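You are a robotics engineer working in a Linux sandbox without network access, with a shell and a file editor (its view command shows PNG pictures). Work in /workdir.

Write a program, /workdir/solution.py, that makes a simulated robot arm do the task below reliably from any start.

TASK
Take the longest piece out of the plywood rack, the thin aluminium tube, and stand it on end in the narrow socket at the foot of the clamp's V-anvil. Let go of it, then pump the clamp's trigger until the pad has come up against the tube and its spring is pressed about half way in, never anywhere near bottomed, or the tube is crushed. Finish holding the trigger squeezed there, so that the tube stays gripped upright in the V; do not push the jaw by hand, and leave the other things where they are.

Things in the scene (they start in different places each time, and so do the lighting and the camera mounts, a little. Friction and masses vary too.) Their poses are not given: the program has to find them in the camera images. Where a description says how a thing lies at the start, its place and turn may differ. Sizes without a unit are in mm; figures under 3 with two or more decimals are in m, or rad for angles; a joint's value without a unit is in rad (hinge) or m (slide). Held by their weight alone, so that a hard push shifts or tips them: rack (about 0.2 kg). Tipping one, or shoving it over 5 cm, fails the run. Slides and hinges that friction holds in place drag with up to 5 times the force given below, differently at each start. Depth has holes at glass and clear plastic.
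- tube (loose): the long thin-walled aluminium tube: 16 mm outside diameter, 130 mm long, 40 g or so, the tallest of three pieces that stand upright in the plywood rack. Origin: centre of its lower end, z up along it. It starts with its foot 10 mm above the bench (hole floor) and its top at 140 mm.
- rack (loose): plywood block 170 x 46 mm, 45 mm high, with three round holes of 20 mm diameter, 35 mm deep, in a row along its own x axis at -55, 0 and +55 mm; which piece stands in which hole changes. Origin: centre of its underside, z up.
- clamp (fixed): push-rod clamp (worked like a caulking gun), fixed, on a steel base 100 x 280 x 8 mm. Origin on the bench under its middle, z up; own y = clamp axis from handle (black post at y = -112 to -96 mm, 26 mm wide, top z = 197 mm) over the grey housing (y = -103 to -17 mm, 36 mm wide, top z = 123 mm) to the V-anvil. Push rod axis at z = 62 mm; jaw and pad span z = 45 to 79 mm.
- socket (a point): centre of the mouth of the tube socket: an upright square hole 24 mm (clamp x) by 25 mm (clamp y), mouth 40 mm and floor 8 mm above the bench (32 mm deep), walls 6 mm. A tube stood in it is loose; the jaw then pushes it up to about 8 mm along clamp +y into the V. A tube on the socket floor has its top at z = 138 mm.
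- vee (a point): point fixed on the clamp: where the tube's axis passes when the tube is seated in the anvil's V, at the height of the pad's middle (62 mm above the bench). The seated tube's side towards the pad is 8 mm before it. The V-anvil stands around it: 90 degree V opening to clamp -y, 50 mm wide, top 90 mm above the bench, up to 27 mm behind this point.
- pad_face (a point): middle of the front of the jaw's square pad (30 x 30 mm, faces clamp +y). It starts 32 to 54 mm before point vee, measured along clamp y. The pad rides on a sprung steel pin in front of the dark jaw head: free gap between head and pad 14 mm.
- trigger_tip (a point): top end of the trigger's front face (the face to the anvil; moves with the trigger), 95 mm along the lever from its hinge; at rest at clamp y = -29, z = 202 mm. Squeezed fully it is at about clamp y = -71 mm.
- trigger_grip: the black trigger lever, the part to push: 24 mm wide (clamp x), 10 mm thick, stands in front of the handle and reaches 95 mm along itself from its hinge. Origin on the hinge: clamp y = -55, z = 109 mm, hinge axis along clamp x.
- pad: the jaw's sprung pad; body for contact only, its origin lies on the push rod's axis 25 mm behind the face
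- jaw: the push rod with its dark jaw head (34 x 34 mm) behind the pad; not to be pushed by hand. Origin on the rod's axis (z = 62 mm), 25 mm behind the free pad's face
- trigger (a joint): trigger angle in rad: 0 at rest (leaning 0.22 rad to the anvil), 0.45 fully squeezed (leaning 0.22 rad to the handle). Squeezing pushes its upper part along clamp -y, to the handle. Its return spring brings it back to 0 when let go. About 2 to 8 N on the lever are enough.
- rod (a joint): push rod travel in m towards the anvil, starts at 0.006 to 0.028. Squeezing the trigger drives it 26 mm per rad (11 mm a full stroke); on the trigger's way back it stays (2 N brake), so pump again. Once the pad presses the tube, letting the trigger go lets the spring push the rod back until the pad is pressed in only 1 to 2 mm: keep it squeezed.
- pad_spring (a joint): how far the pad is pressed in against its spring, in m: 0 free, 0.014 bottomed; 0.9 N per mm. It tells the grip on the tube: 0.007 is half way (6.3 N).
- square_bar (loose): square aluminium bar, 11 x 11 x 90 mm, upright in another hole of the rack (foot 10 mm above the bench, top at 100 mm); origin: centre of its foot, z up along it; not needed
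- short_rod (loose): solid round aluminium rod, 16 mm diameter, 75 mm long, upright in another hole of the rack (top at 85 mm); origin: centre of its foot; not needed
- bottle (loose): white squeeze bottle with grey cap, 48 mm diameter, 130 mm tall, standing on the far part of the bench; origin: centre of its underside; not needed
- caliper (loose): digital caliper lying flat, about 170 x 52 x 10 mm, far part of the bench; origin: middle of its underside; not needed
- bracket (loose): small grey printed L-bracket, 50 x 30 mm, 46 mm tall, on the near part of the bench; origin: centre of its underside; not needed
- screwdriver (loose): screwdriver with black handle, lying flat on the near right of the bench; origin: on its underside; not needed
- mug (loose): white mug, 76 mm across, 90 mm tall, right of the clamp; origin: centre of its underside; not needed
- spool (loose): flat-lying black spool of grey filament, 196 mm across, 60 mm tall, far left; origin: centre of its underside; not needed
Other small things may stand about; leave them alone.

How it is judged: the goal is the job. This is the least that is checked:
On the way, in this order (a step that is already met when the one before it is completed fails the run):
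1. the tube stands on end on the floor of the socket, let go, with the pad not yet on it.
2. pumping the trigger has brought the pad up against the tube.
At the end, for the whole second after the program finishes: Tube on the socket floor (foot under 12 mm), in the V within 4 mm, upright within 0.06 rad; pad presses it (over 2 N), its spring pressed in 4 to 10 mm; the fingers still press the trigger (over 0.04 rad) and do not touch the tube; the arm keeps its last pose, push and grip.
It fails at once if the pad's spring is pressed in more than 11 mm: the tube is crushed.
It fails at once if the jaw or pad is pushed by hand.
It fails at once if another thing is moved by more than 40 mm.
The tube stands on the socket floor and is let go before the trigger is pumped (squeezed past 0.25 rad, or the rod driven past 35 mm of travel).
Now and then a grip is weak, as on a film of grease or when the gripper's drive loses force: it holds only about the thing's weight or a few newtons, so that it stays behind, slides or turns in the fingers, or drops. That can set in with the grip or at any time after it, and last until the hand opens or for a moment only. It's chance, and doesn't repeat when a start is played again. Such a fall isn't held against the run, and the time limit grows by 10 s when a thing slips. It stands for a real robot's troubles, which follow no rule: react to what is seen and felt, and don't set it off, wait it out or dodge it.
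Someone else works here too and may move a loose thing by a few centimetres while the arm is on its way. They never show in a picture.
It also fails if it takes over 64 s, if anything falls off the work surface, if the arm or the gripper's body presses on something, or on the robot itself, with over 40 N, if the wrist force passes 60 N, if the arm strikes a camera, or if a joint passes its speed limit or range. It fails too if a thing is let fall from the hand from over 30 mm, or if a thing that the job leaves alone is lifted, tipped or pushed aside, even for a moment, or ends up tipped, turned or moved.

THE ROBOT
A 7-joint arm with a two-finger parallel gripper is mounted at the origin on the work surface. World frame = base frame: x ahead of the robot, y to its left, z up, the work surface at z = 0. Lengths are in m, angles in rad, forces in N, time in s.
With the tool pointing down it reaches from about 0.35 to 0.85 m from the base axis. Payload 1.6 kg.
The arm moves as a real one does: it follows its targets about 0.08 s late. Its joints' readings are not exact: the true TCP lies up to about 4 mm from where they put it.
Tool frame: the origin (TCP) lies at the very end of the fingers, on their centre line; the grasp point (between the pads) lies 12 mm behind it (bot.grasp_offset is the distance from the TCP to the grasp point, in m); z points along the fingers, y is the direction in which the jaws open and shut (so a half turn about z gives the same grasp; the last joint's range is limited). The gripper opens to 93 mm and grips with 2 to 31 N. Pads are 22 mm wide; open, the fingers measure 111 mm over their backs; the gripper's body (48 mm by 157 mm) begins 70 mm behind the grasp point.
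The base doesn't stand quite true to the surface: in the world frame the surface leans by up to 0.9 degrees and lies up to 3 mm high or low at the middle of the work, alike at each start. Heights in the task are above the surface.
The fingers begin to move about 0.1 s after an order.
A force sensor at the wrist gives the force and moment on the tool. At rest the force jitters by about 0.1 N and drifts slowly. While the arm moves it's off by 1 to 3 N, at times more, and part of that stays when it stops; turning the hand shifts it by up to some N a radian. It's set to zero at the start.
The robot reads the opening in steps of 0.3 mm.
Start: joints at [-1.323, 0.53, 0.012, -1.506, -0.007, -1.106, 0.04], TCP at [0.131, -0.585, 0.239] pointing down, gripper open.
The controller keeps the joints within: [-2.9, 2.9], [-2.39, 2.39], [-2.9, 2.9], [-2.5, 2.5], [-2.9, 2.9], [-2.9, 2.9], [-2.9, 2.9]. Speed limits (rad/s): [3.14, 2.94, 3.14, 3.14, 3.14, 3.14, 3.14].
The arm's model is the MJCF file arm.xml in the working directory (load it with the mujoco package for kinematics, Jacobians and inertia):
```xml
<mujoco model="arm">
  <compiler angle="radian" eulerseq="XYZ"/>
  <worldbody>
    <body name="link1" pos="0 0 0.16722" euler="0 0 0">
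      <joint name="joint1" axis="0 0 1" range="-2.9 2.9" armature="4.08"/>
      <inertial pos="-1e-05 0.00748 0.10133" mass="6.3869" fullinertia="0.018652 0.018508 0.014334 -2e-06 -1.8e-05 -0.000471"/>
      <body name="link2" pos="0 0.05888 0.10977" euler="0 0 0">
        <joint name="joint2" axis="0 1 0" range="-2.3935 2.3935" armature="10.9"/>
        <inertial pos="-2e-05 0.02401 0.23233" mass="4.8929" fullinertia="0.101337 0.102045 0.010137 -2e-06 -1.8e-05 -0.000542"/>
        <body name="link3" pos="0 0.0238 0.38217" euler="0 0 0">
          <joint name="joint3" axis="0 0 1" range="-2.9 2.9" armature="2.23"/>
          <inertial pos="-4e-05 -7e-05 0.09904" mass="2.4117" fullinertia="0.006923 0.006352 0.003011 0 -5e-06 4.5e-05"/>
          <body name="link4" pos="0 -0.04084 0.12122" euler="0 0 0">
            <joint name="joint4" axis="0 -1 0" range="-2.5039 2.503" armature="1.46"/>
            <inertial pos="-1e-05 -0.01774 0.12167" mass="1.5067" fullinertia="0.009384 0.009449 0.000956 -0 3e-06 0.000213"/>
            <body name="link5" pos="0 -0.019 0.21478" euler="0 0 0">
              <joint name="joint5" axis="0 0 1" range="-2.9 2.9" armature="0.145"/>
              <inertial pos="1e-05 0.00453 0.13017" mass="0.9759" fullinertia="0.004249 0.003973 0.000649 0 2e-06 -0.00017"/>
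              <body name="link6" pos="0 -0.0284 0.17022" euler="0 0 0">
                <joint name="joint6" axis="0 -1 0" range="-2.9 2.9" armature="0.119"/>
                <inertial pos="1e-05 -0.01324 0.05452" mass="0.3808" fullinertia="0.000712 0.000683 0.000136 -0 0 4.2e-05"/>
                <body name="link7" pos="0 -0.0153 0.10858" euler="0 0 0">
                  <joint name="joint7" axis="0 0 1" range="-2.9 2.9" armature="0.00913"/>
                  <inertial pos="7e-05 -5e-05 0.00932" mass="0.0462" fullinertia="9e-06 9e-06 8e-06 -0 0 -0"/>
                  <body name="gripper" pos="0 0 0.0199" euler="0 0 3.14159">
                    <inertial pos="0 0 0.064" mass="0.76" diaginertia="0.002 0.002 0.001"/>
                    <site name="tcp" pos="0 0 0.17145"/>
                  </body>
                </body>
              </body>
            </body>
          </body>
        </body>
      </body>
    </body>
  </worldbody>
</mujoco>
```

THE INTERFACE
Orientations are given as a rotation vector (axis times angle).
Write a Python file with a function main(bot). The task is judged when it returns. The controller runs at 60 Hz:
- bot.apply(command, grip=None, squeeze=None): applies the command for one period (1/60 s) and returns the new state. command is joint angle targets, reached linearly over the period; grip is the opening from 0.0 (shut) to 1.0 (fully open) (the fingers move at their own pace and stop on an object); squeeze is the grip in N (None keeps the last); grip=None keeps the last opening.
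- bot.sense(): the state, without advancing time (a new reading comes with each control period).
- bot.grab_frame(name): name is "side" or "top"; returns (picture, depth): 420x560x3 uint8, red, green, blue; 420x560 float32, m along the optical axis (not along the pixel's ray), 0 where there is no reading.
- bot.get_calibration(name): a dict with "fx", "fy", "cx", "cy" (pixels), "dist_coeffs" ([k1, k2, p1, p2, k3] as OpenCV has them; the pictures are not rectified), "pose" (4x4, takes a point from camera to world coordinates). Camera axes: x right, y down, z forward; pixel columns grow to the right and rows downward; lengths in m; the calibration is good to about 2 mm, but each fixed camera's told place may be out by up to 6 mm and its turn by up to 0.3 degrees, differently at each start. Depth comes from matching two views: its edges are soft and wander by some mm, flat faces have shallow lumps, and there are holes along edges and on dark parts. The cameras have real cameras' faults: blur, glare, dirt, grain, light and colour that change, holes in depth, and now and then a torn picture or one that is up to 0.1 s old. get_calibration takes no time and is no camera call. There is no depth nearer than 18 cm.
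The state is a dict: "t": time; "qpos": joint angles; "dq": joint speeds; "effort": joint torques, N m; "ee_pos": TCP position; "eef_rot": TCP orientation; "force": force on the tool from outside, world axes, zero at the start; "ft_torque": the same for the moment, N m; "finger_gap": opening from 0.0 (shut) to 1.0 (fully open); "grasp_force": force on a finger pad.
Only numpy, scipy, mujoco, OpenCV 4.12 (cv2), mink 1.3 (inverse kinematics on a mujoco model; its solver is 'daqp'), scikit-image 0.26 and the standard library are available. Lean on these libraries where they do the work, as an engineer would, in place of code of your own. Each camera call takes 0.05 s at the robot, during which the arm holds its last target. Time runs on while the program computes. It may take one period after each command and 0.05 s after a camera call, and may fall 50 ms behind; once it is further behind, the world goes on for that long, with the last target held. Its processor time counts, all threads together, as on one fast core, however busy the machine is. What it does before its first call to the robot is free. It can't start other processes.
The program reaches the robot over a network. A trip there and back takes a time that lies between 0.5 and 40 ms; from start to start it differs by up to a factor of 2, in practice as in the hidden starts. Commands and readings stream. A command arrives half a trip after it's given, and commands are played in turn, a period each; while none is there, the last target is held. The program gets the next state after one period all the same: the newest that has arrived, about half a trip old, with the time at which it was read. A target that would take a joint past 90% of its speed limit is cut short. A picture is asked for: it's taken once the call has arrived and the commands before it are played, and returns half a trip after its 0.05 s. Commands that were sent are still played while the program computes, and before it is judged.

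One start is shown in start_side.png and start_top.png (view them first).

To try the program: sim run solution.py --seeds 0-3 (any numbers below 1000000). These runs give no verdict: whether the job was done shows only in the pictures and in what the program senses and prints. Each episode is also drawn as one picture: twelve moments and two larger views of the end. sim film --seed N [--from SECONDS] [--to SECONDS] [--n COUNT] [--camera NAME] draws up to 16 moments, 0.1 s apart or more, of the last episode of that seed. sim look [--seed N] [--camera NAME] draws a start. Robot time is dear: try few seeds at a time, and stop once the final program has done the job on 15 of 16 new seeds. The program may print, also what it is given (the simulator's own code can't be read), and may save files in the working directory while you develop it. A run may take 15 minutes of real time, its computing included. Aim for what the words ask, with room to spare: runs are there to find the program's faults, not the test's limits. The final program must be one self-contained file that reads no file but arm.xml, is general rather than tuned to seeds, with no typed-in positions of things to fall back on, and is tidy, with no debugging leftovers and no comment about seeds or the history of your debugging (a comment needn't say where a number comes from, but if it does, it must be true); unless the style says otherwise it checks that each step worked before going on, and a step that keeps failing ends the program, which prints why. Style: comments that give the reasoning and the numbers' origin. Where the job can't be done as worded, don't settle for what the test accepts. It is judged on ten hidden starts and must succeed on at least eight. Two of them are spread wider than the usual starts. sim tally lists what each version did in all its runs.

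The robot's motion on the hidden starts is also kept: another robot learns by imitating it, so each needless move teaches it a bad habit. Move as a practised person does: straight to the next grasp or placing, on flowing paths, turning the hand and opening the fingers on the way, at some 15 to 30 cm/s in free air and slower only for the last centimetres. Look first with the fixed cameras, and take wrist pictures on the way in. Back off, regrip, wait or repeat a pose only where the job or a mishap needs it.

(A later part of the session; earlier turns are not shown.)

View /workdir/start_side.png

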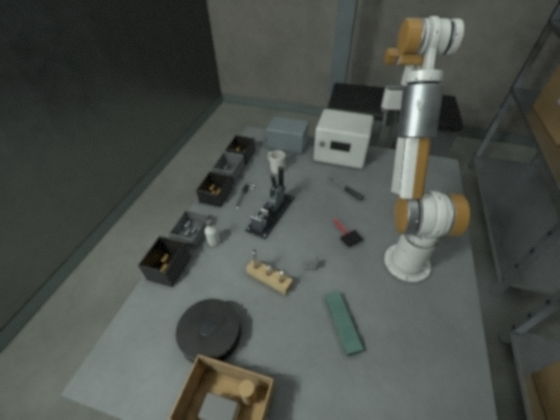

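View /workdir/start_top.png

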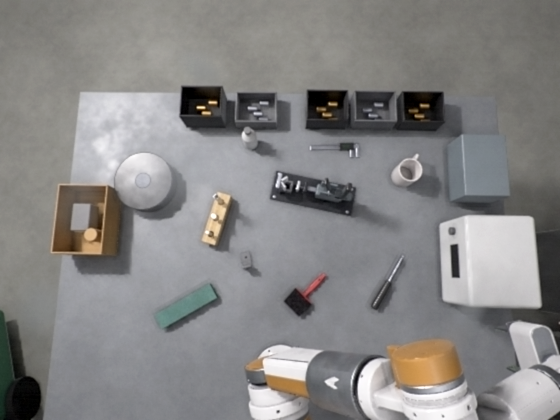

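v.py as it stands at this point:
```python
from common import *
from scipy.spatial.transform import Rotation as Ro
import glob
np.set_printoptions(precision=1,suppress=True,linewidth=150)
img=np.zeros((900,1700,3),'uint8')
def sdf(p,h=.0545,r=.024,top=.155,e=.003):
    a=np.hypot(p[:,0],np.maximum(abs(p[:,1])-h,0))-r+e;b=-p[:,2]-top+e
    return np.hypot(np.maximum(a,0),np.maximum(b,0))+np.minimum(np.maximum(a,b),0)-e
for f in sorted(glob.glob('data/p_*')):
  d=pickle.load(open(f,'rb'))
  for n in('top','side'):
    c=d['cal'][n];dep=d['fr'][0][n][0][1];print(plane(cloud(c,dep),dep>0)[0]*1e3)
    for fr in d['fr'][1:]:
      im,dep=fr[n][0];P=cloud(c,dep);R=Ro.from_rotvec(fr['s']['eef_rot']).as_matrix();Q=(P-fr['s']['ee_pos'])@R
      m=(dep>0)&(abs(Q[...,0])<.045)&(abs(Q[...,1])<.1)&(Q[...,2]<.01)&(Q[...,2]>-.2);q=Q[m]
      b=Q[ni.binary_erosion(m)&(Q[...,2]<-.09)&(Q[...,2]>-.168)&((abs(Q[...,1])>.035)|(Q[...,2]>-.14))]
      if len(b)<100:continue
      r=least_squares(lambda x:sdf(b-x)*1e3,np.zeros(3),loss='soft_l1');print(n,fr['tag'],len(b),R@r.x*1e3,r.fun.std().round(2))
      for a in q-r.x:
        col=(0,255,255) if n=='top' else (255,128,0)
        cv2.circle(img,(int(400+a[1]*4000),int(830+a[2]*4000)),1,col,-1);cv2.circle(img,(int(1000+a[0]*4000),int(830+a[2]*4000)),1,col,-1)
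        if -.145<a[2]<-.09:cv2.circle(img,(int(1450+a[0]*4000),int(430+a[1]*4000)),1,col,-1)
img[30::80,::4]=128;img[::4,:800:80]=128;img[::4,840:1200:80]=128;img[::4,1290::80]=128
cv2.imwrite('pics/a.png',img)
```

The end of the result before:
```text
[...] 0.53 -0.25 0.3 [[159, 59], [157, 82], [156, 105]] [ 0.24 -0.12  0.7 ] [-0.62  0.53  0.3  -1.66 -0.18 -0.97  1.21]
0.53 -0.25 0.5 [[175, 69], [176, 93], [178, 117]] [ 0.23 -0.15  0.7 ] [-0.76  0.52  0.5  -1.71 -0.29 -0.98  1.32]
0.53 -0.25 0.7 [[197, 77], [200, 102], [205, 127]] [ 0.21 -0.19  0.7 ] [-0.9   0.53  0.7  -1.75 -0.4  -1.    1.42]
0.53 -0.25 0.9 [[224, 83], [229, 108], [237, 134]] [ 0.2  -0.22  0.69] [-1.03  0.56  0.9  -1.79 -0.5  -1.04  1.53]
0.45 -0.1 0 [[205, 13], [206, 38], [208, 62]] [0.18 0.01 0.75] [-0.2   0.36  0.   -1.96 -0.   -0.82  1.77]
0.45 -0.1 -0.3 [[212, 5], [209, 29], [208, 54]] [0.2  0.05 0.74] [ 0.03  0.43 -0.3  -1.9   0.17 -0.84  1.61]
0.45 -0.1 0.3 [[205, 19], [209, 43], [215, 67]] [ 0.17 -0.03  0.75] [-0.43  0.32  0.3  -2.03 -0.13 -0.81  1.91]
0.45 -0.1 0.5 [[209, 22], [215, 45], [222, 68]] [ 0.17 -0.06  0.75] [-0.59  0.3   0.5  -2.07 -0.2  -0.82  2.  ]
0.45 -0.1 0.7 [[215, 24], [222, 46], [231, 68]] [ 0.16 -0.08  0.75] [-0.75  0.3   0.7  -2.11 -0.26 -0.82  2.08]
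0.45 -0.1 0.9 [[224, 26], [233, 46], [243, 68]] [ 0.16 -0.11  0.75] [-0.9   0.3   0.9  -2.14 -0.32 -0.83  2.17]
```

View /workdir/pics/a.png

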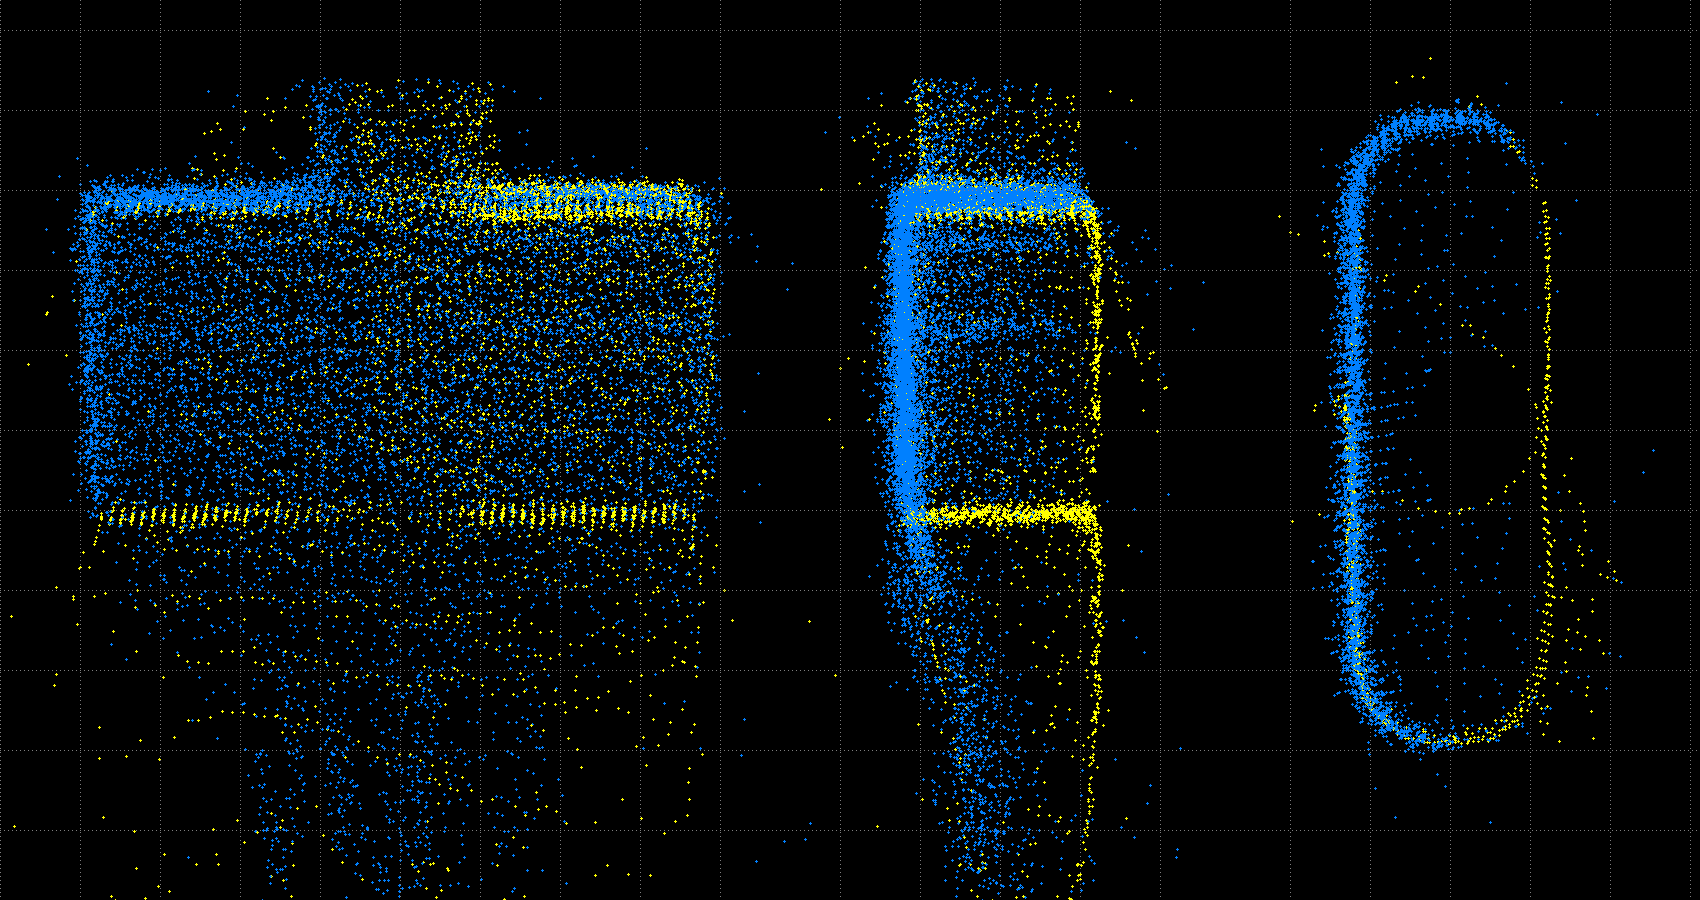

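```bash
cd /workdir; cat > solution.py <<'E'
"""Stand the aluminium tube in the clamp's socket, then pump the clamp shut on it."""
from collections import deque

import cv2
import mink
import mujoco
import numpy as np
from scipy import ndimage
from scipy.optimize import least_squares
from scipy.spatial.transform import Rotation, Slerp

cv2.setNumThreads(1)

DT = 1 / 60
UP = np.array([0.0, 0.0, 1.0])

# Sizes from the task description, in m.
OPENING = 0.093
TUBE_LENGTH, TUBE_RADIUS = 0.130, 0.008
RACK_TOP, RACK_FLOOR = 0.045, 0.010
SOCKET_MOUTH, SOCKET_FLOOR, ANVIL_TOP = 0.040, 0.008, 0.090
HINGE_Y, HINGE_Z, LEVER, REST_LEAN = -0.055, 0.109, 0.095, 0.22
ROD_PER_RAD = 0.026
SPRING_RATE, SPRING_GOAL = 900.0, 0.007

# Clamp sizes that the description leaves out, measured in rectified top pictures.
BASE_Y = -0.008
VEE_Y = 0.087

FAST = 0.28
GRIP_DEPTH = 0.035
SQUEEZE = 22.0
HAND_LEAN = 0.22


class Failure(Exception):
    """A step cannot be done; the message says why."""


def turn(axis, angle):
    return Rotation.from_euler(axis, angle)


def hand_down(yaw):
    """Fingers down, jaws opening along the horizontal direction `yaw`."""
    return turn("z", yaw - np.pi / 2) * turn("x", np.pi)


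# ---------------------------------------------------------------- cameras

class Camera:
    def __init__(self, bot, name):
        cal = bot.get_calibration(name)
        self.bot, self.name = bot, name
        self.matrix = np.array([[cal["fx"], 0, cal["cx"]], [0, cal["fy"], cal["cy"]], [0, 0, 1]])
        self.distortion = np.array(cal["dist_coeffs"], float)
        pose = np.array(cal["pose"], float)
        self.axes, self.place = pose[:3, :3], pose[:3, 3]
        pixels = np.dstack(np.meshgrid(np.arange(560.0), np.arange(420.0)))
        rays = cv2.undistortPoints(pixels.reshape(-1, 1, 2), self.matrix, self.distortion)
        self.rays = np.dstack([rays.reshape(420, 560, 2), np.ones((420, 560))]).astype(np.float32)

    def look(self):
        """Grey picture and depth (NaN in holes). The median of three drops a torn frame."""
        pictures, depths = zip(*[self.bot.grab_frame(self.name) for _ in range(3)])

        def median(a, b, c):
            return np.maximum(np.minimum(a, b), np.minimum(np.maximum(a, b), c))

        grey = median(*[cv2.cvtColor(p, cv2.COLOR_RGB2GRAY) for p in pictures])
        depth = median(*depths)
        return grey.astype(np.float32), np.where(depth > 0, depth, np.nan)

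    def points(self, depth):
        return cv2.transform(self.rays * depth[..., None], np.c_[self.axes, self.place])

    def cloud(self):
        return self.points(self.look()[1])

    def sample(self, picture, points):
        """The picture's values where a 2-D array of space points appears in it."""
        local = (points.reshape(-1, 3) - self.place) @ self.axes
        pixels = cv2.projectPoints(local, np.zeros(3), np.zeros(3), self.matrix, self.distortion)[0]
        pixels = pixels.reshape(*points.shape[:2], 2).astype(np.float32)
        return cv2.remap(picture, pixels, None, cv2.INTER_CUBIC)


def in_reach(cloud):
    radius = np.hypot(cloud[..., 0], cloud[..., 1])
    return (cloud[..., 0] > 0.2) & (radius > 0.3) & (radius < 0.9)


def between(values, low, high):
    return (values > low) & (values < high)


def blobs(mask, cloud, least):
    """The points of each connected patch of the mask with at least `least` pixels."""
    count, labels, stats, _ = cv2.connectedComponentsWithStats(mask.astype(np.uint8))
    for i in range(1, count):
        x, y, w, h, area = stats[i]
        if area >= least:
            yield cloud[y:y + h, x:x + w][labels[y:y + h, x:x + w] == i]


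def main_axis(points):
    """Centre and direction of greatest spread."""
    centre = points.mean(0)
    return centre, np.linalg.svd(points - centre, full_matrices=False)[2][0]


def fit_bench(cloud):
    """Coefficients of z = a x + b y + c, with things on the bench trimmed off in rounds."""
    cloud = cloud[::3, ::3]
    points = cloud[in_reach(cloud) & (abs(cloud[..., 2]) < 0.03)]
    terms = np.c_[points[:, :2], np.ones(len(points))]
    keep = np.ones(len(points), bool)
    for band in (0.010, 0.005, 0.004, 0.004):
        plane = np.linalg.lstsq(terms[keep], points[keep, 2], rcond=None)[0]
        keep = abs(terms @ plane - points[:, 2]) < band
    return plane


def levelling(plane):
    """The small rotation that makes this plane horizontal."""
    return Rotation.from_rotvec([-plane[1], plane[0], 0.0])


def standing_tubes(cloud):
    """(x, y) of every slim upright thing that ends at about the tube's height."""
    height = cloud[..., 2]
    reach = in_reach(cloud)
    for blob in blobs(reach & between(height, 0.110, 0.158), cloud, 6):
        top = np.percentile(blob[:, 2], 90)
        centre = np.median(blob[:, :2], axis=0)
        spread = np.percentile(np.linalg.norm(blob[:, :2] - centre, axis=1), 80)
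        if 0.126 < top < 0.150 and spread < 0.014:
            yield blob[blob[:, 2] > top - 0.012, :2].mean(0).astype(float)


def find_tube_in_rack(cloud):
    """The tall piece with a flat top at the rack's height around it, or None."""
    low = cloud[between(cloud[..., 2], 0.020, 0.080)]
    for place in standing_tubes(cloud):
        ring = low[between(np.linalg.norm(low[:, :2] - place, axis=1), 0.013, 0.040), 2]
        flat = abs(ring - RACK_TOP) < 0.007
        if flat.sum() > 25 and flat.mean() > 0.4:
            return place
    return None


def find_hand(cloud, tcp, rotation):
    """How far the gripper's body is seen from where the joints put it, or None."""
    near = (abs(cloud[..., 0] - tcp[0]) < 0.25) & (abs(cloud[..., 1] - tcp[1]) < 0.25)
    near &= cloud[..., 2] > tcp[2] + 0.02
    local = np.full(cloud.shape, np.nan, np.float32)
    local[near] = (cloud[near] - tcp) @ rotation.as_matrix()
    across, along, back = abs(local[..., 0]), abs(local[..., 1]), -local[..., 2]
    body = ndimage.binary_erosion((across < 0.045) & (along < 0.1) & between(back, 0.07, 0.2))
    points = local[body & between(back, 0.1, 0.185) & ((along > 0.04) | (back < 0.155))]
    if len(points) < 120:
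        return None

    def distance_mm(shift_mm):
        p = points * 1000.0 - shift_mm
        wall = np.hypot(p[:, 0], np.maximum(abs(p[:, 1]) - 54.5, 0)) - 21
        lid = -p[:, 2] - 168.5
        outside = np.hypot(np.maximum(wall, 0), np.maximum(lid, 0))
        return outside + np.minimum(np.maximum(wall, lid), 0) - 3

    fit = least_squares(distance_mm, np.zeros(3), loss="soft_l1", ftol=1e-4)
    print("hand", len(points), rotation.apply(fit.x).round(1), np.median(abs(fit.fun)).round(2))  #DBG
    if np.linalg.norm(fit.x) > 22 or np.median(abs(fit.fun)) > 2.5:
        return None
    return rotation.apply(fit.x / 1000)


class Clamp:
    """The clamp's pose on the bench and the place of its pad, from the top camera."""

    def __init__(self, camera, grey, cloud):
        self.camera = camera
        self.origin, self.yaw = self.rough_pose(cloud)
        for reach in (0.012, 0.006, 0.004):
            self.fit_base(grey, reach)
        self.pad_y = self.find_pad(grey, cloud)

    @property
    def rotation(self):
        return turn("z", self.yaw)

    def at(self, x, y, z):
        local = np.stack(np.broadcast_arrays(x, y, z), axis=-1)
        return local @ self.rotation.as_matrix().T + self.origin

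    def local(self, points):
        return (points - self.origin) @ self.rotation.as_matrix()

    @staticmethod
    def rough_pose(cloud):
        height = cloud[..., 2]
        anvil_level = cloud[between(height, 0.078, 0.098)][:, :2]
        for blob in blobs(in_reach(cloud) & between(height, 0.055, 0.215), cloud, 200):
            posts, low = blob[blob[:, 2] > 0.16, :2], blob[blob[:, 2] < 0.13, :2]
            if len(posts) < 10 or len(low) < 150:
                continue
            centre, axis = main_axis(low)
            axis = axis * np.sign((centre - posts.mean(0)) @ axis)
            side = np.array([axis[1], -axis[0]])
            if np.std(low @ side) > 0.018 or not 0.022 < np.std(low @ axis) < 0.07:
                continue
            ahead = anvil_level - centre
            anvil = anvil_level[between(ahead @ axis, 0.09, 0.2) & (abs(ahead @ side) < 0.04)]
            if len(anvil) < 25:
                continue
            anvil = anvil[anvil @ axis > np.percentile(anvil @ axis, 95) - 0.03].mean(0)
            axis = (anvil - centre) / np.linalg.norm(anvil - centre)
            return np.r_[anvil - (VEE_Y + 0.016) * axis, 0.0], float(np.arctan2(-axis[0], axis[1]))
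        raise Failure("the clamp is not to be seen")

    def fit_base(self, grey, reach):
        edges = [(x, y, np.sign(x), 0) for x in (-0.05, 0.05) for y in np.linspace(0, 0.07, 8)]
        near = np.sign(self.local(self.camera.place)[0])
        edges += [(0.05 * near, y, near, 0) for y in np.linspace(-0.115, 0.1, 16)]
        edges += [(x, BASE_Y + 0.14, 0, 1) for x in np.linspace(-0.028, 0.028, 8)]
        x, y, nx, ny = np.array(edges).T[..., None]
        steps = np.arange(-reach - 0.004, reach + 0.004, 0.00025)
        profiles = self.camera.sample(grey, self.at(x + nx * steps, y + ny * steps, 0.006))
        slopes = ndimage.gaussian_filter1d(profiles, 6, axis=1, order=1)
        rows = [[nx, ny, x * ny - y * nx, 1] for x, y, nx, ny in edges]
        shifts = list(steps[slopes.argmax(1)])

        dx, dy = np.meshgrid(*[np.arange(-0.007, 0.007, 0.0004)] * 2)
        for x, y in ((0.04 * near, BASE_Y - 0.125), (0.04 * near, BASE_Y + 0.125)):
            patch = self.camera.sample(grey, self.at(x + dx, y + dy, 0.011))
            peak = ndimage.gaussian_filter(patch, 3).argmax()
            rows += [[1, 0, -y, 0], [0, 1, x, 0]] * 5
            shifts += [dx.flat[peak], dy.flat[peak]] * 5

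        rows, shifts_mm = np.array(rows), 1000 * np.array(shifts)
        fit = least_squares(lambda p: rows @ p - shifts_mm, np.zeros(4), lambda p: rows.copy(),
                            loss="soft_l1", f_scale=0.5, ftol=1e-4, x_scale=[1, 1, 10, 1])
        print("base", fit.x.round(1), np.median(abs(fit.fun)).round(2), fit.fun[[-12, -11, -2, -1]].round(1))  #DBG
        self.origin = self.at(fit.x[0] / 1000, fit.x[1] / 1000, 0.0)
        self.yaw += fit.x[2] / 1000

    def find_jaw(self, cloud):
        """Clamp y of the free pad's face, from the jaw head's place in depth."""
        points = self.local(cloud[between(cloud[..., 2], 0.060, 0.088)])
        points = points[between(abs(points[:, 0]), 0.008, 0.020) & between(points[:, 1], 0.0, VEE_Y - 0.010)]
        faces = np.arange(VEE_Y - 0.060, VEE_Y + 0.008, 0.0002)
        behind = faces[:, None] - points[:, 1]
        score = np.exp(-0.5 * ((behind - 0.025) / 0.005) ** 2) + 0.6 * np.exp(-0.5 * ((behind - 0.003) / 0.004) ** 2)
        return faces[score.sum(1).argmax()]

    def find_pad(self, grey, cloud):
        rough = self.find_jaw(cloud)
        ys = rough - 0.003 + np.arange(-0.009, 0.009, 0.0002)
        profile = self.camera.sample(grey, self.at(np.linspace(-0.01, 0.01, 9)[:, None], ys, 0.077)).mean(0)
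        fine = ys[ndimage.gaussian_filter1d(profile, 8).argmax()] + 0.003
        print("pad", round(rough * 1e3, 1), round(fine * 1e3, 1))  #DBG
        return fine


# -------------------------------------------------------------------- arm

MODEL = mujoco.MjModel.from_xml_path("arm.xml")


class Arm:
    def __init__(self, bot, level, shift):
        self.bot, self.level, self.shift = bot, level, shift
        self.state = bot.sense()
        self.joints = mink.Configuration(MODEL, np.array(self.state["qpos"]))
        self.tool = mink.FrameTask("tcp", "site", position_cost=1.0, orientation_cost=0.5)
        self.elbow = mink.PostureTask(MODEL, cost=np.array([0, 0, 0.01, 0, 0, 0, 0]))
        self.elbow.set_target(self.joints.q)
        self.target, self.rotation = self.tcp, self.tcp_rotation
        self.grip = None
        self.wrenches = deque([np.zeros(6)], maxlen=12)

    @property
    def tcp(self):
        return self.level.apply(self.state["ee_pos"]) + self.shift

    @property
    def tcp_rotation(self):
        return self.level * Rotation.from_rotvec(self.state["eef_rot"])

    @property
    def gap(self):
        return self.state["finger_gap"] * OPENING

    def wrench(self, count=3):
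        return np.mean(list(self.wrenches)[-count:], axis=0)

    def correct(self, error):
        self.shift = self.shift + error
        self.target = self.target + error

    def set_gap(self, gap):
        self.grip = gap / OPENING

    def step(self, position, rotation):
        self.target, self.rotation = position, rotation
        back = self.level.inv()
        self.tool.set_target(mink.SE3(np.r_[(back * rotation).as_quat(scalar_first=True),
                                            back.apply(position - self.shift)]))
        for _ in range(2):
            change = mink.solve_ik(self.joints, [self.tool, self.elbow], 1.0, "daqp", damping=1e-5)
            self.joints.integrate_inplace(change, 1.0)
        self.state = self.bot.apply(self.joints.q, grip=self.grip, squeeze=SQUEEZE)
        self.wrenches.append(np.r_[self.state["force"], self.state["ft_torque"]])

    def hold(self, seconds):
        for _ in range(round(seconds / DT)):
            self.step(self.target, self.rotation)

    def path(self, *legs, blend=0.4):
        positions, quats = [self.target], [self.rotation.as_quat()]
        for position, rotation, speed in legs:
            start = Rotation.from_quat(quats[-1])
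            seconds = max(np.linalg.norm(position - positions[-1]) / speed,
                          (rotation * start.inv()).magnitude() / 1.0)
            shares = np.linspace(0, 1, int(seconds / DT) + 2)[1:]
            positions += list(positions[-1] + shares[:, None] * (position - positions[-1]))
            for quat in Slerp([0, 1], Rotation.concatenate([start, rotation]))(shares).as_quat():
                quats.append(quat * np.sign(quat @ quats[-1]))
        half = round(blend / DT / 2)
        window = np.hanning(2 * half + 3)
        poses = np.pad(np.c_[positions, quats], ((half - 1, half), (0, 0)), "edge")
        poses = ndimage.convolve1d(poses, window / window.sum(), axis=0, mode="nearest")
        return [(pose[:3], Rotation.from_quat(pose[3:])) for pose in poses]

    def move(self, *legs, blend=0.4, until=None):
        for position, rotation in self.path(*legs, blend=blend):
            self.step(position, rotation)
            if until and until():
                return False
        return True


# -------------------------------------------------------------------- job

class Job:
    def __init__(self, bot):
        self.top, self.side = Camera(bot, "top"), Camera(bot, "side")
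        grey, top_depth = self.top.look()
        side_depth = self.side.look()[1]
        planes = []
        for camera, depth in ((self.top, top_depth), (self.side, side_depth)):
            plane = fit_bench(camera.points(depth))
            camera.axes = levelling(plane).as_matrix() @ camera.axes
            planes.append(plane)
        bench = np.mean(planes, axis=0)
        for camera, plane in zip((self.top, self.side), planes):
            height = camera.place[2] - plane @ [*camera.place[:2], 1]
            camera.place = np.r_[levelling(bench).apply(camera.place)[:2], height]
        self.arm = Arm(bot, levelling(bench), -bench[2] * UP)

        self.first_cloud = self.top.points(top_depth)
        self.clamp = Clamp(self.top, grey, self.first_cloud)
        self.tube = find_tube_in_rack(self.first_cloud)
        from_side = find_tube_in_rack(self.side.points(side_depth))
        print("tube", self.tube, from_side - self.tube, "clamp", self.clamp.origin, self.clamp.yaw)  #DBG
        self.side.place[:2] += self.tube - from_side

    def pick(self):
        arm = self.arm
        hand = hand_down(self.clamp.yaw)
        hover = np.r_[self.tube, 0.18]
        arm.set_gap(0.05)
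        start = arm.target
        way = hover - start
        arm.move((np.r_[(start + 0.08 * way)[:2], 0.28], arm.rotation, FAST),
                 (np.r_[(start + 0.75 * way)[:2], 0.27], hand, FAST), (hover, hand, FAST))
        arm.hold(0.1)
        side = self.side.cloud()
        top = self.top.cloud()
        arm.hold(DT)
        a, b = find_hand(top, arm.tcp, arm.tcp_rotation), find_hand(side, arm.tcp, arm.tcp_rotation)
        again = find_tube_in_rack(side)
        print("again", again - self.tube)  #DBG
        if np.linalg.norm(again - self.tube) > 0.004:
            self.tube = again
        arm.correct(np.mean([e for e in (a, b) if e is not None], axis=0))
        grasp = np.r_[self.tube, RACK_FLOOR + TUBE_LENGTH - GRIP_DEPTH]
        arm.move((grasp + 0.045 * UP, hand, 0.15), (grasp, hand, 0.12), blend=0.3)
        arm.set_gap(0)
        arm.hold(0.5)
        print("gap", arm.gap)  #DBG

    def place(self):
        arm, clamp = self.arm, self.clamp
        hand = arm.rotation
        hang = (TUBE_LENGTH - GRIP_DEPTH) * UP
        over = clamp.at(0, VEE_Y - 0.012, 0.125) + hang
        arm.move((arm.target + 0.04 * UP, hand, 0.12), (np.r_[arm.target[:2], over[2]], hand, FAST), (over, hand, FAST))
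        arm.hold(0.15)
        side = self.side.cloud()
        arm.hold(DT)
        find_hand(side, arm.tcp, arm.tcp_rotation)
        arm.move((clamp.at(0, VEE_Y - 0.008, 0.065) + hang, hand, 0.1))
        arm.hold(0.3)
        zero = arm.wrench(10)
        for i in range(200):
            f = clamp.rotation.inv().apply((arm.wrench() - zero)[:3])
            v = np.clip([0.002 * f[0], 0.003 * (1.5 + f[1]), 0], -0.005, 0.005)
            arm.step(arm.target + clamp.rotation.apply(v) * DT, hand)
        print("V at", (clamp.local(arm.tcp) - [0, VEE_Y, 0]) * 1e3)  #DBG
        p = arm.target + clamp.rotation.apply([0, -0.003, 0])
        arm.move((p - 0.01 * UP, hand, 0.05), (np.r_[p[:2], 0.014] + hang, hand, 0.05), (np.r_[p[:2], 0.003] + hang, hand, 0.01),
                 until=lambda: arm.wrench()[2] - zero[2] > 3)
        print("floor at", arm.tcp - hang)  #DBG
        arm.set_gap(0.045)
        arm.hold(0.35)

    def trigger_pose(self, angle):
        lean = REST_LEAN - angle
        edge = self.clamp.at(0, HINGE_Y + LEVER * np.sin(lean) + 0.005 * np.cos(lean), 0.202)
        hand = self.clamp.rotation * turn("x", HAND_LEAN) * hand_down(0)
        return edge + hand.apply([-0.011, 0, 0.013]), hand

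    def pump(self):
        arm, clamp = self.arm, self.clamp
        ready, hand = self.trigger_pose(-0.04)
        def shut():
            if arm.tcp[2] > 0.15:
                arm.set_gap(0)
        arm.move((arm.target + 0.06 * UP, arm.rotation, 0.2), (ready, hand, 0.2), until=shut)
        travel = VEE_Y - TUBE_RADIUS + SPRING_GOAL - clamp.pad_y
        count = int(np.ceil(travel / 0.0105))
        angle = travel / count / ROD_PER_RAD
        print("travel", travel, count, angle)  #DBG
        for i in range(count):
            if i:
                arm.move((ready, hand, 0.12), blend=0.25)
            arm.move((*self.trigger_pose(angle), 0.05), blend=0.25)
            arm.hold(0.3)
            print(clamp.pad_y + (i + 1) * travel / count, clamp.find_jaw(self.top.cloud()))  #DBG
        arm.hold(1)


def main(bot):
    try:
        job = Job(bot)
        job.pick()
        job.place()
        job.pump()
    except Failure as failure:
        print("Stopped:", failure)
E
cat > wrap.txt <<'E'

import pickle,time,traceback
_main=main
class Rec:
    def __init__(s,b): s.b=b;s.log=[];s.fr=[];s.grasp_offset=b.grasp_offset
    def sense(s): return s.b.sense()
    def get_calibration(s,n): return s.b.get_calibration(n)
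    def apply(s,q,**k):
        r=s.b.apply(q,**k);s.log.append((JOB[0].arm.target,JOB[0].arm.shift,r));return r
    def grab_frame(s,n):
        f=s.b.grab_frame(n);s.fr.append((n,len(s.log),f));return f
JOB=[];_i=Job.__init__
def _n(s,b): JOB.append(s);_i(s,b)
Job.__init__=_n
def main(bot):
    r=Rec(bot)
    try:_main(r)
    except Exception: traceback.print_exc()
    j=JOB[0];key='%.5f'%bot.get_calibration('top')['pose'][0][3];print('KEY',key,'T',bot.sense()['t'])
    for _ in range(60): r.apply(j.arm.joints.q)
    j.top.look()
    fr=r.fr if len(r.fr)<52 else r.fr[:39]+r.fr[-12:]
    pickle.dump(dict(log=r.log,fr=[(n,i,(f[0],(f[1]*1e4).clip(0,65000).astype('u2'))) for n,i,f in fr],cal={n:bot.get_calibration(n) for n in('top','side')},
      cams={c.name:(c.axes,c.place) for c in(j.top,j.side)},level=j.arm.level.as_matrix(),clamp=(j.clamp.origin,j.clamp.yaw,j.clamp.pad_y)),open('/workdir/data/r_%s.pkl'%key,'wb'))
E
cat > run.sh <<'E'
cat solution.py wrap.txt $2 > dev.py; sim run dev.py --seeds $1 | tee out.txt | tee -a all.txt
python - <<'P'
import re,os
for b in re.split(r'(?m)^seed ',open('out.txt').read()):
    m=re.search(r'KEY (\S+)',b)
    if m and os.path.exists(f'data/r_{m[1]}.pkl'): os.rename(f'data/r_{m[1]}.pkl','data/r%s.pkl'%b.split(':')[0])
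P
E
cat > off.py <<'E'
import pickle,time,numpy as np,cv2
from solution import *
class B:
    def __init__(s,d):s.d=d;s.i=0
    def sense(s):return s.d['s']
    def get_calibration(s,n):return s.d[n+'_cal']
    def grab_frame(s,n):s.i+=1;return s.d[n][s.i%6]
acc=[]
for i in range(6):
    d=pickle.load(open(f'data/s{i}.pkl','rb'));t=time.time();j=Job(B(d));print(time.time()-t)
    for n in('top','side'):
        m=np.median([f[0] for f in d[n]],0);print([round(abs(f[0]-m).mean(),1).item() for f in d[n]],end='')
    g=j.top.look()[0];ys=np.arange(.06,.13,.0001);xs=np.arange(-.035,.035,.0001)
    acc.append(np.hstack([j.top.sample(g,j.clamp.at(xs[:,None],ys,z)) for z in(.04,.09)]));acc[-1]/=acc[-1].max()
    a=acc[-1];print('\nbar',60+(400+np.r_[a[150:230],a[470:550]][:,1100:1300].mean(0).argmax())/10,'wall',60+a[250:450,:170].mean(0).argmax()/10)
a=cv2.cvtColor((np.mean(acc,0)*255).astype('u1'),8);a[::4,::100]=(0,0,255);a[50::100,::4]=(0,0,255);cv2.imwrite('pics/a.png',a)
E
python off.py
```

View /workdir/pics/a.png

```text
base [ 1.2 -2.6 -5.6  0.4] 0.33 [-0.6 -1.3  0.  -0.1]
base [ 0.   0.1 -0.6  0.4] 0.34 [-0.7 -1.3 -0.1 -0.1]
base [-0.   0.1 -0.5  0.4] 0.37 [-0.7 -1.3 -0.1 -0.1]
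pad 36.0 38.4
tube [0.5755437  0.40279537] [-0.00107956  0.00108942] clamp [ 0.46608283 -0.12609733  0.        ] 0.22002604075655813
0.13621020317077637
[0.3, 0.3, 0.3, 0.3, 0.3, 15.4][0.7, 19.2, 6.1, 10.4, 0.7, 0.7]
bar 110.4 wall 68.1
base [ 1.3 -2.9  0.6  1.3] 0.33 [-0.  -0.3  0.2 -0.3]
base [ 0.1 -0.1  0.8  1.3] 0.31 [-0.  -0.3  0.2 -0.3]
base [-0.1 -0.1 -0.5  1.3] 0.28 [ 0.1 -0.3  0.2 -0.3]
pad 45.8 46.0
tube [0.48863381 0.26132023] [ 0.00460437 -0.00084275] clamp [ 0.53031026 -0.22770934  0.        ] 0.10708632300206657
0.07761573791503906
[0.4, 0.4, 0.4, 0.4, 20.8, 10.0][1.4, 2.0, 1.3, 2.0, 1.4, 9.1]
bar 107.8 wall 67.3
base [ 2.4  0.6 -0.9  0.1] 0.39 [ 0.1 -1.6  0.3 -0.4]
base [ 0.1 -0.2  0.4  0.1] 0.39 [-0.  -1.6  0.3 -0.4]
base [-0.1  0.2 -0.9  0.1] 0.39 [ 0.  -1.6  0.2 -0.4]
pad 44.8 47.4
tube [0.56667471 0.24300496] [-0.00301659  0.00916533] clamp [ 0.59399537 -0.16473984  0.        ] -0.26993923331668945
0.08961272239685059
[2.1, 2.9, 18.4, 2.2, 3.1, 2.0][0.7, 1.5, 3.3, 0.7, 0.7, 4.5]
bar 108.8 wall 66.4
base [ 1.7 -1.1  3.8  0.4] 0.76 [-0.7 -1.5 -1.3 -0.3]
base [ 0.  -0.1 -0.6  0.4] 0.64 [-0.6 -1.4 -1.3 -0.2]
base [-0.  -0.  -0.3  0.3] 0.65 [-0.7 -1.4 -1.4 -0.2]
pad 38.8 40.0
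tube [0.47213343 0.19483458] [0.00179976 0.01177794] clamp [ 0.56531937 -0.15357106  0.        ] 0.17466945529416344
0.0963280200958252
[5.5, 0.5, 0.5, 15.8, 8.6, 3.2][4.9, 6.6, 4.9, 4.9, 4.1, 7.1]
bar 109.5 wall 68.1
base [ 1.2 -1.4 30.2  1.3] 0.44 [-0.1 -1.3 -0.1 -0.1]
base [-0.1  0.  -2.4  1.1] 0.32 [ 0.2 -0.9  0.  -0.1]
base [-0.  -0.1  0.9  1.1] 0.34 [ 0.3 -1.2  0.1  0. ]
pad 44.8 47.4
tube [0.49871635 0.21257216] [0.00274307 0.00247376] clamp [ 0.5424911 -0.1005192  0.       ] -0.29413986133875314
0.08359622955322266
[11.2, 3.2, 4.3, 2.4, 3.8, 22.2][1.6, 1.6, 3.1, 1.6, 1.6, 3.0]
bar 108.2 wall 68.7
base [ 0.3 -0.6 -2.9 -0.1] 0.27 [-0.3 -0.3  0.  -2.7]
base [ 0.1 -0.1 -0.1 -0. ] 0.26 [-0.6 -0.3 -0.1 -2.7]
base [ 0.   0.3 -0.1 -0. ] 0.31 [-0.6 -0.3 -0.2 -2.3]
pad 35.0 36.6
tube [0.46051398 0.22896679] [-0.00031465 -0.00156075] clamp [ 0.48546473 -0.14137523  0.        ] 0.23580393132387642
0.07892727851867676
[0.3, 0.3, 0.3, 19.7, 0.3, 0.3][0.8, 0.8, 0.8, 2.3, 1.4, 12.8]
bar 110.5 wall 67.7
```

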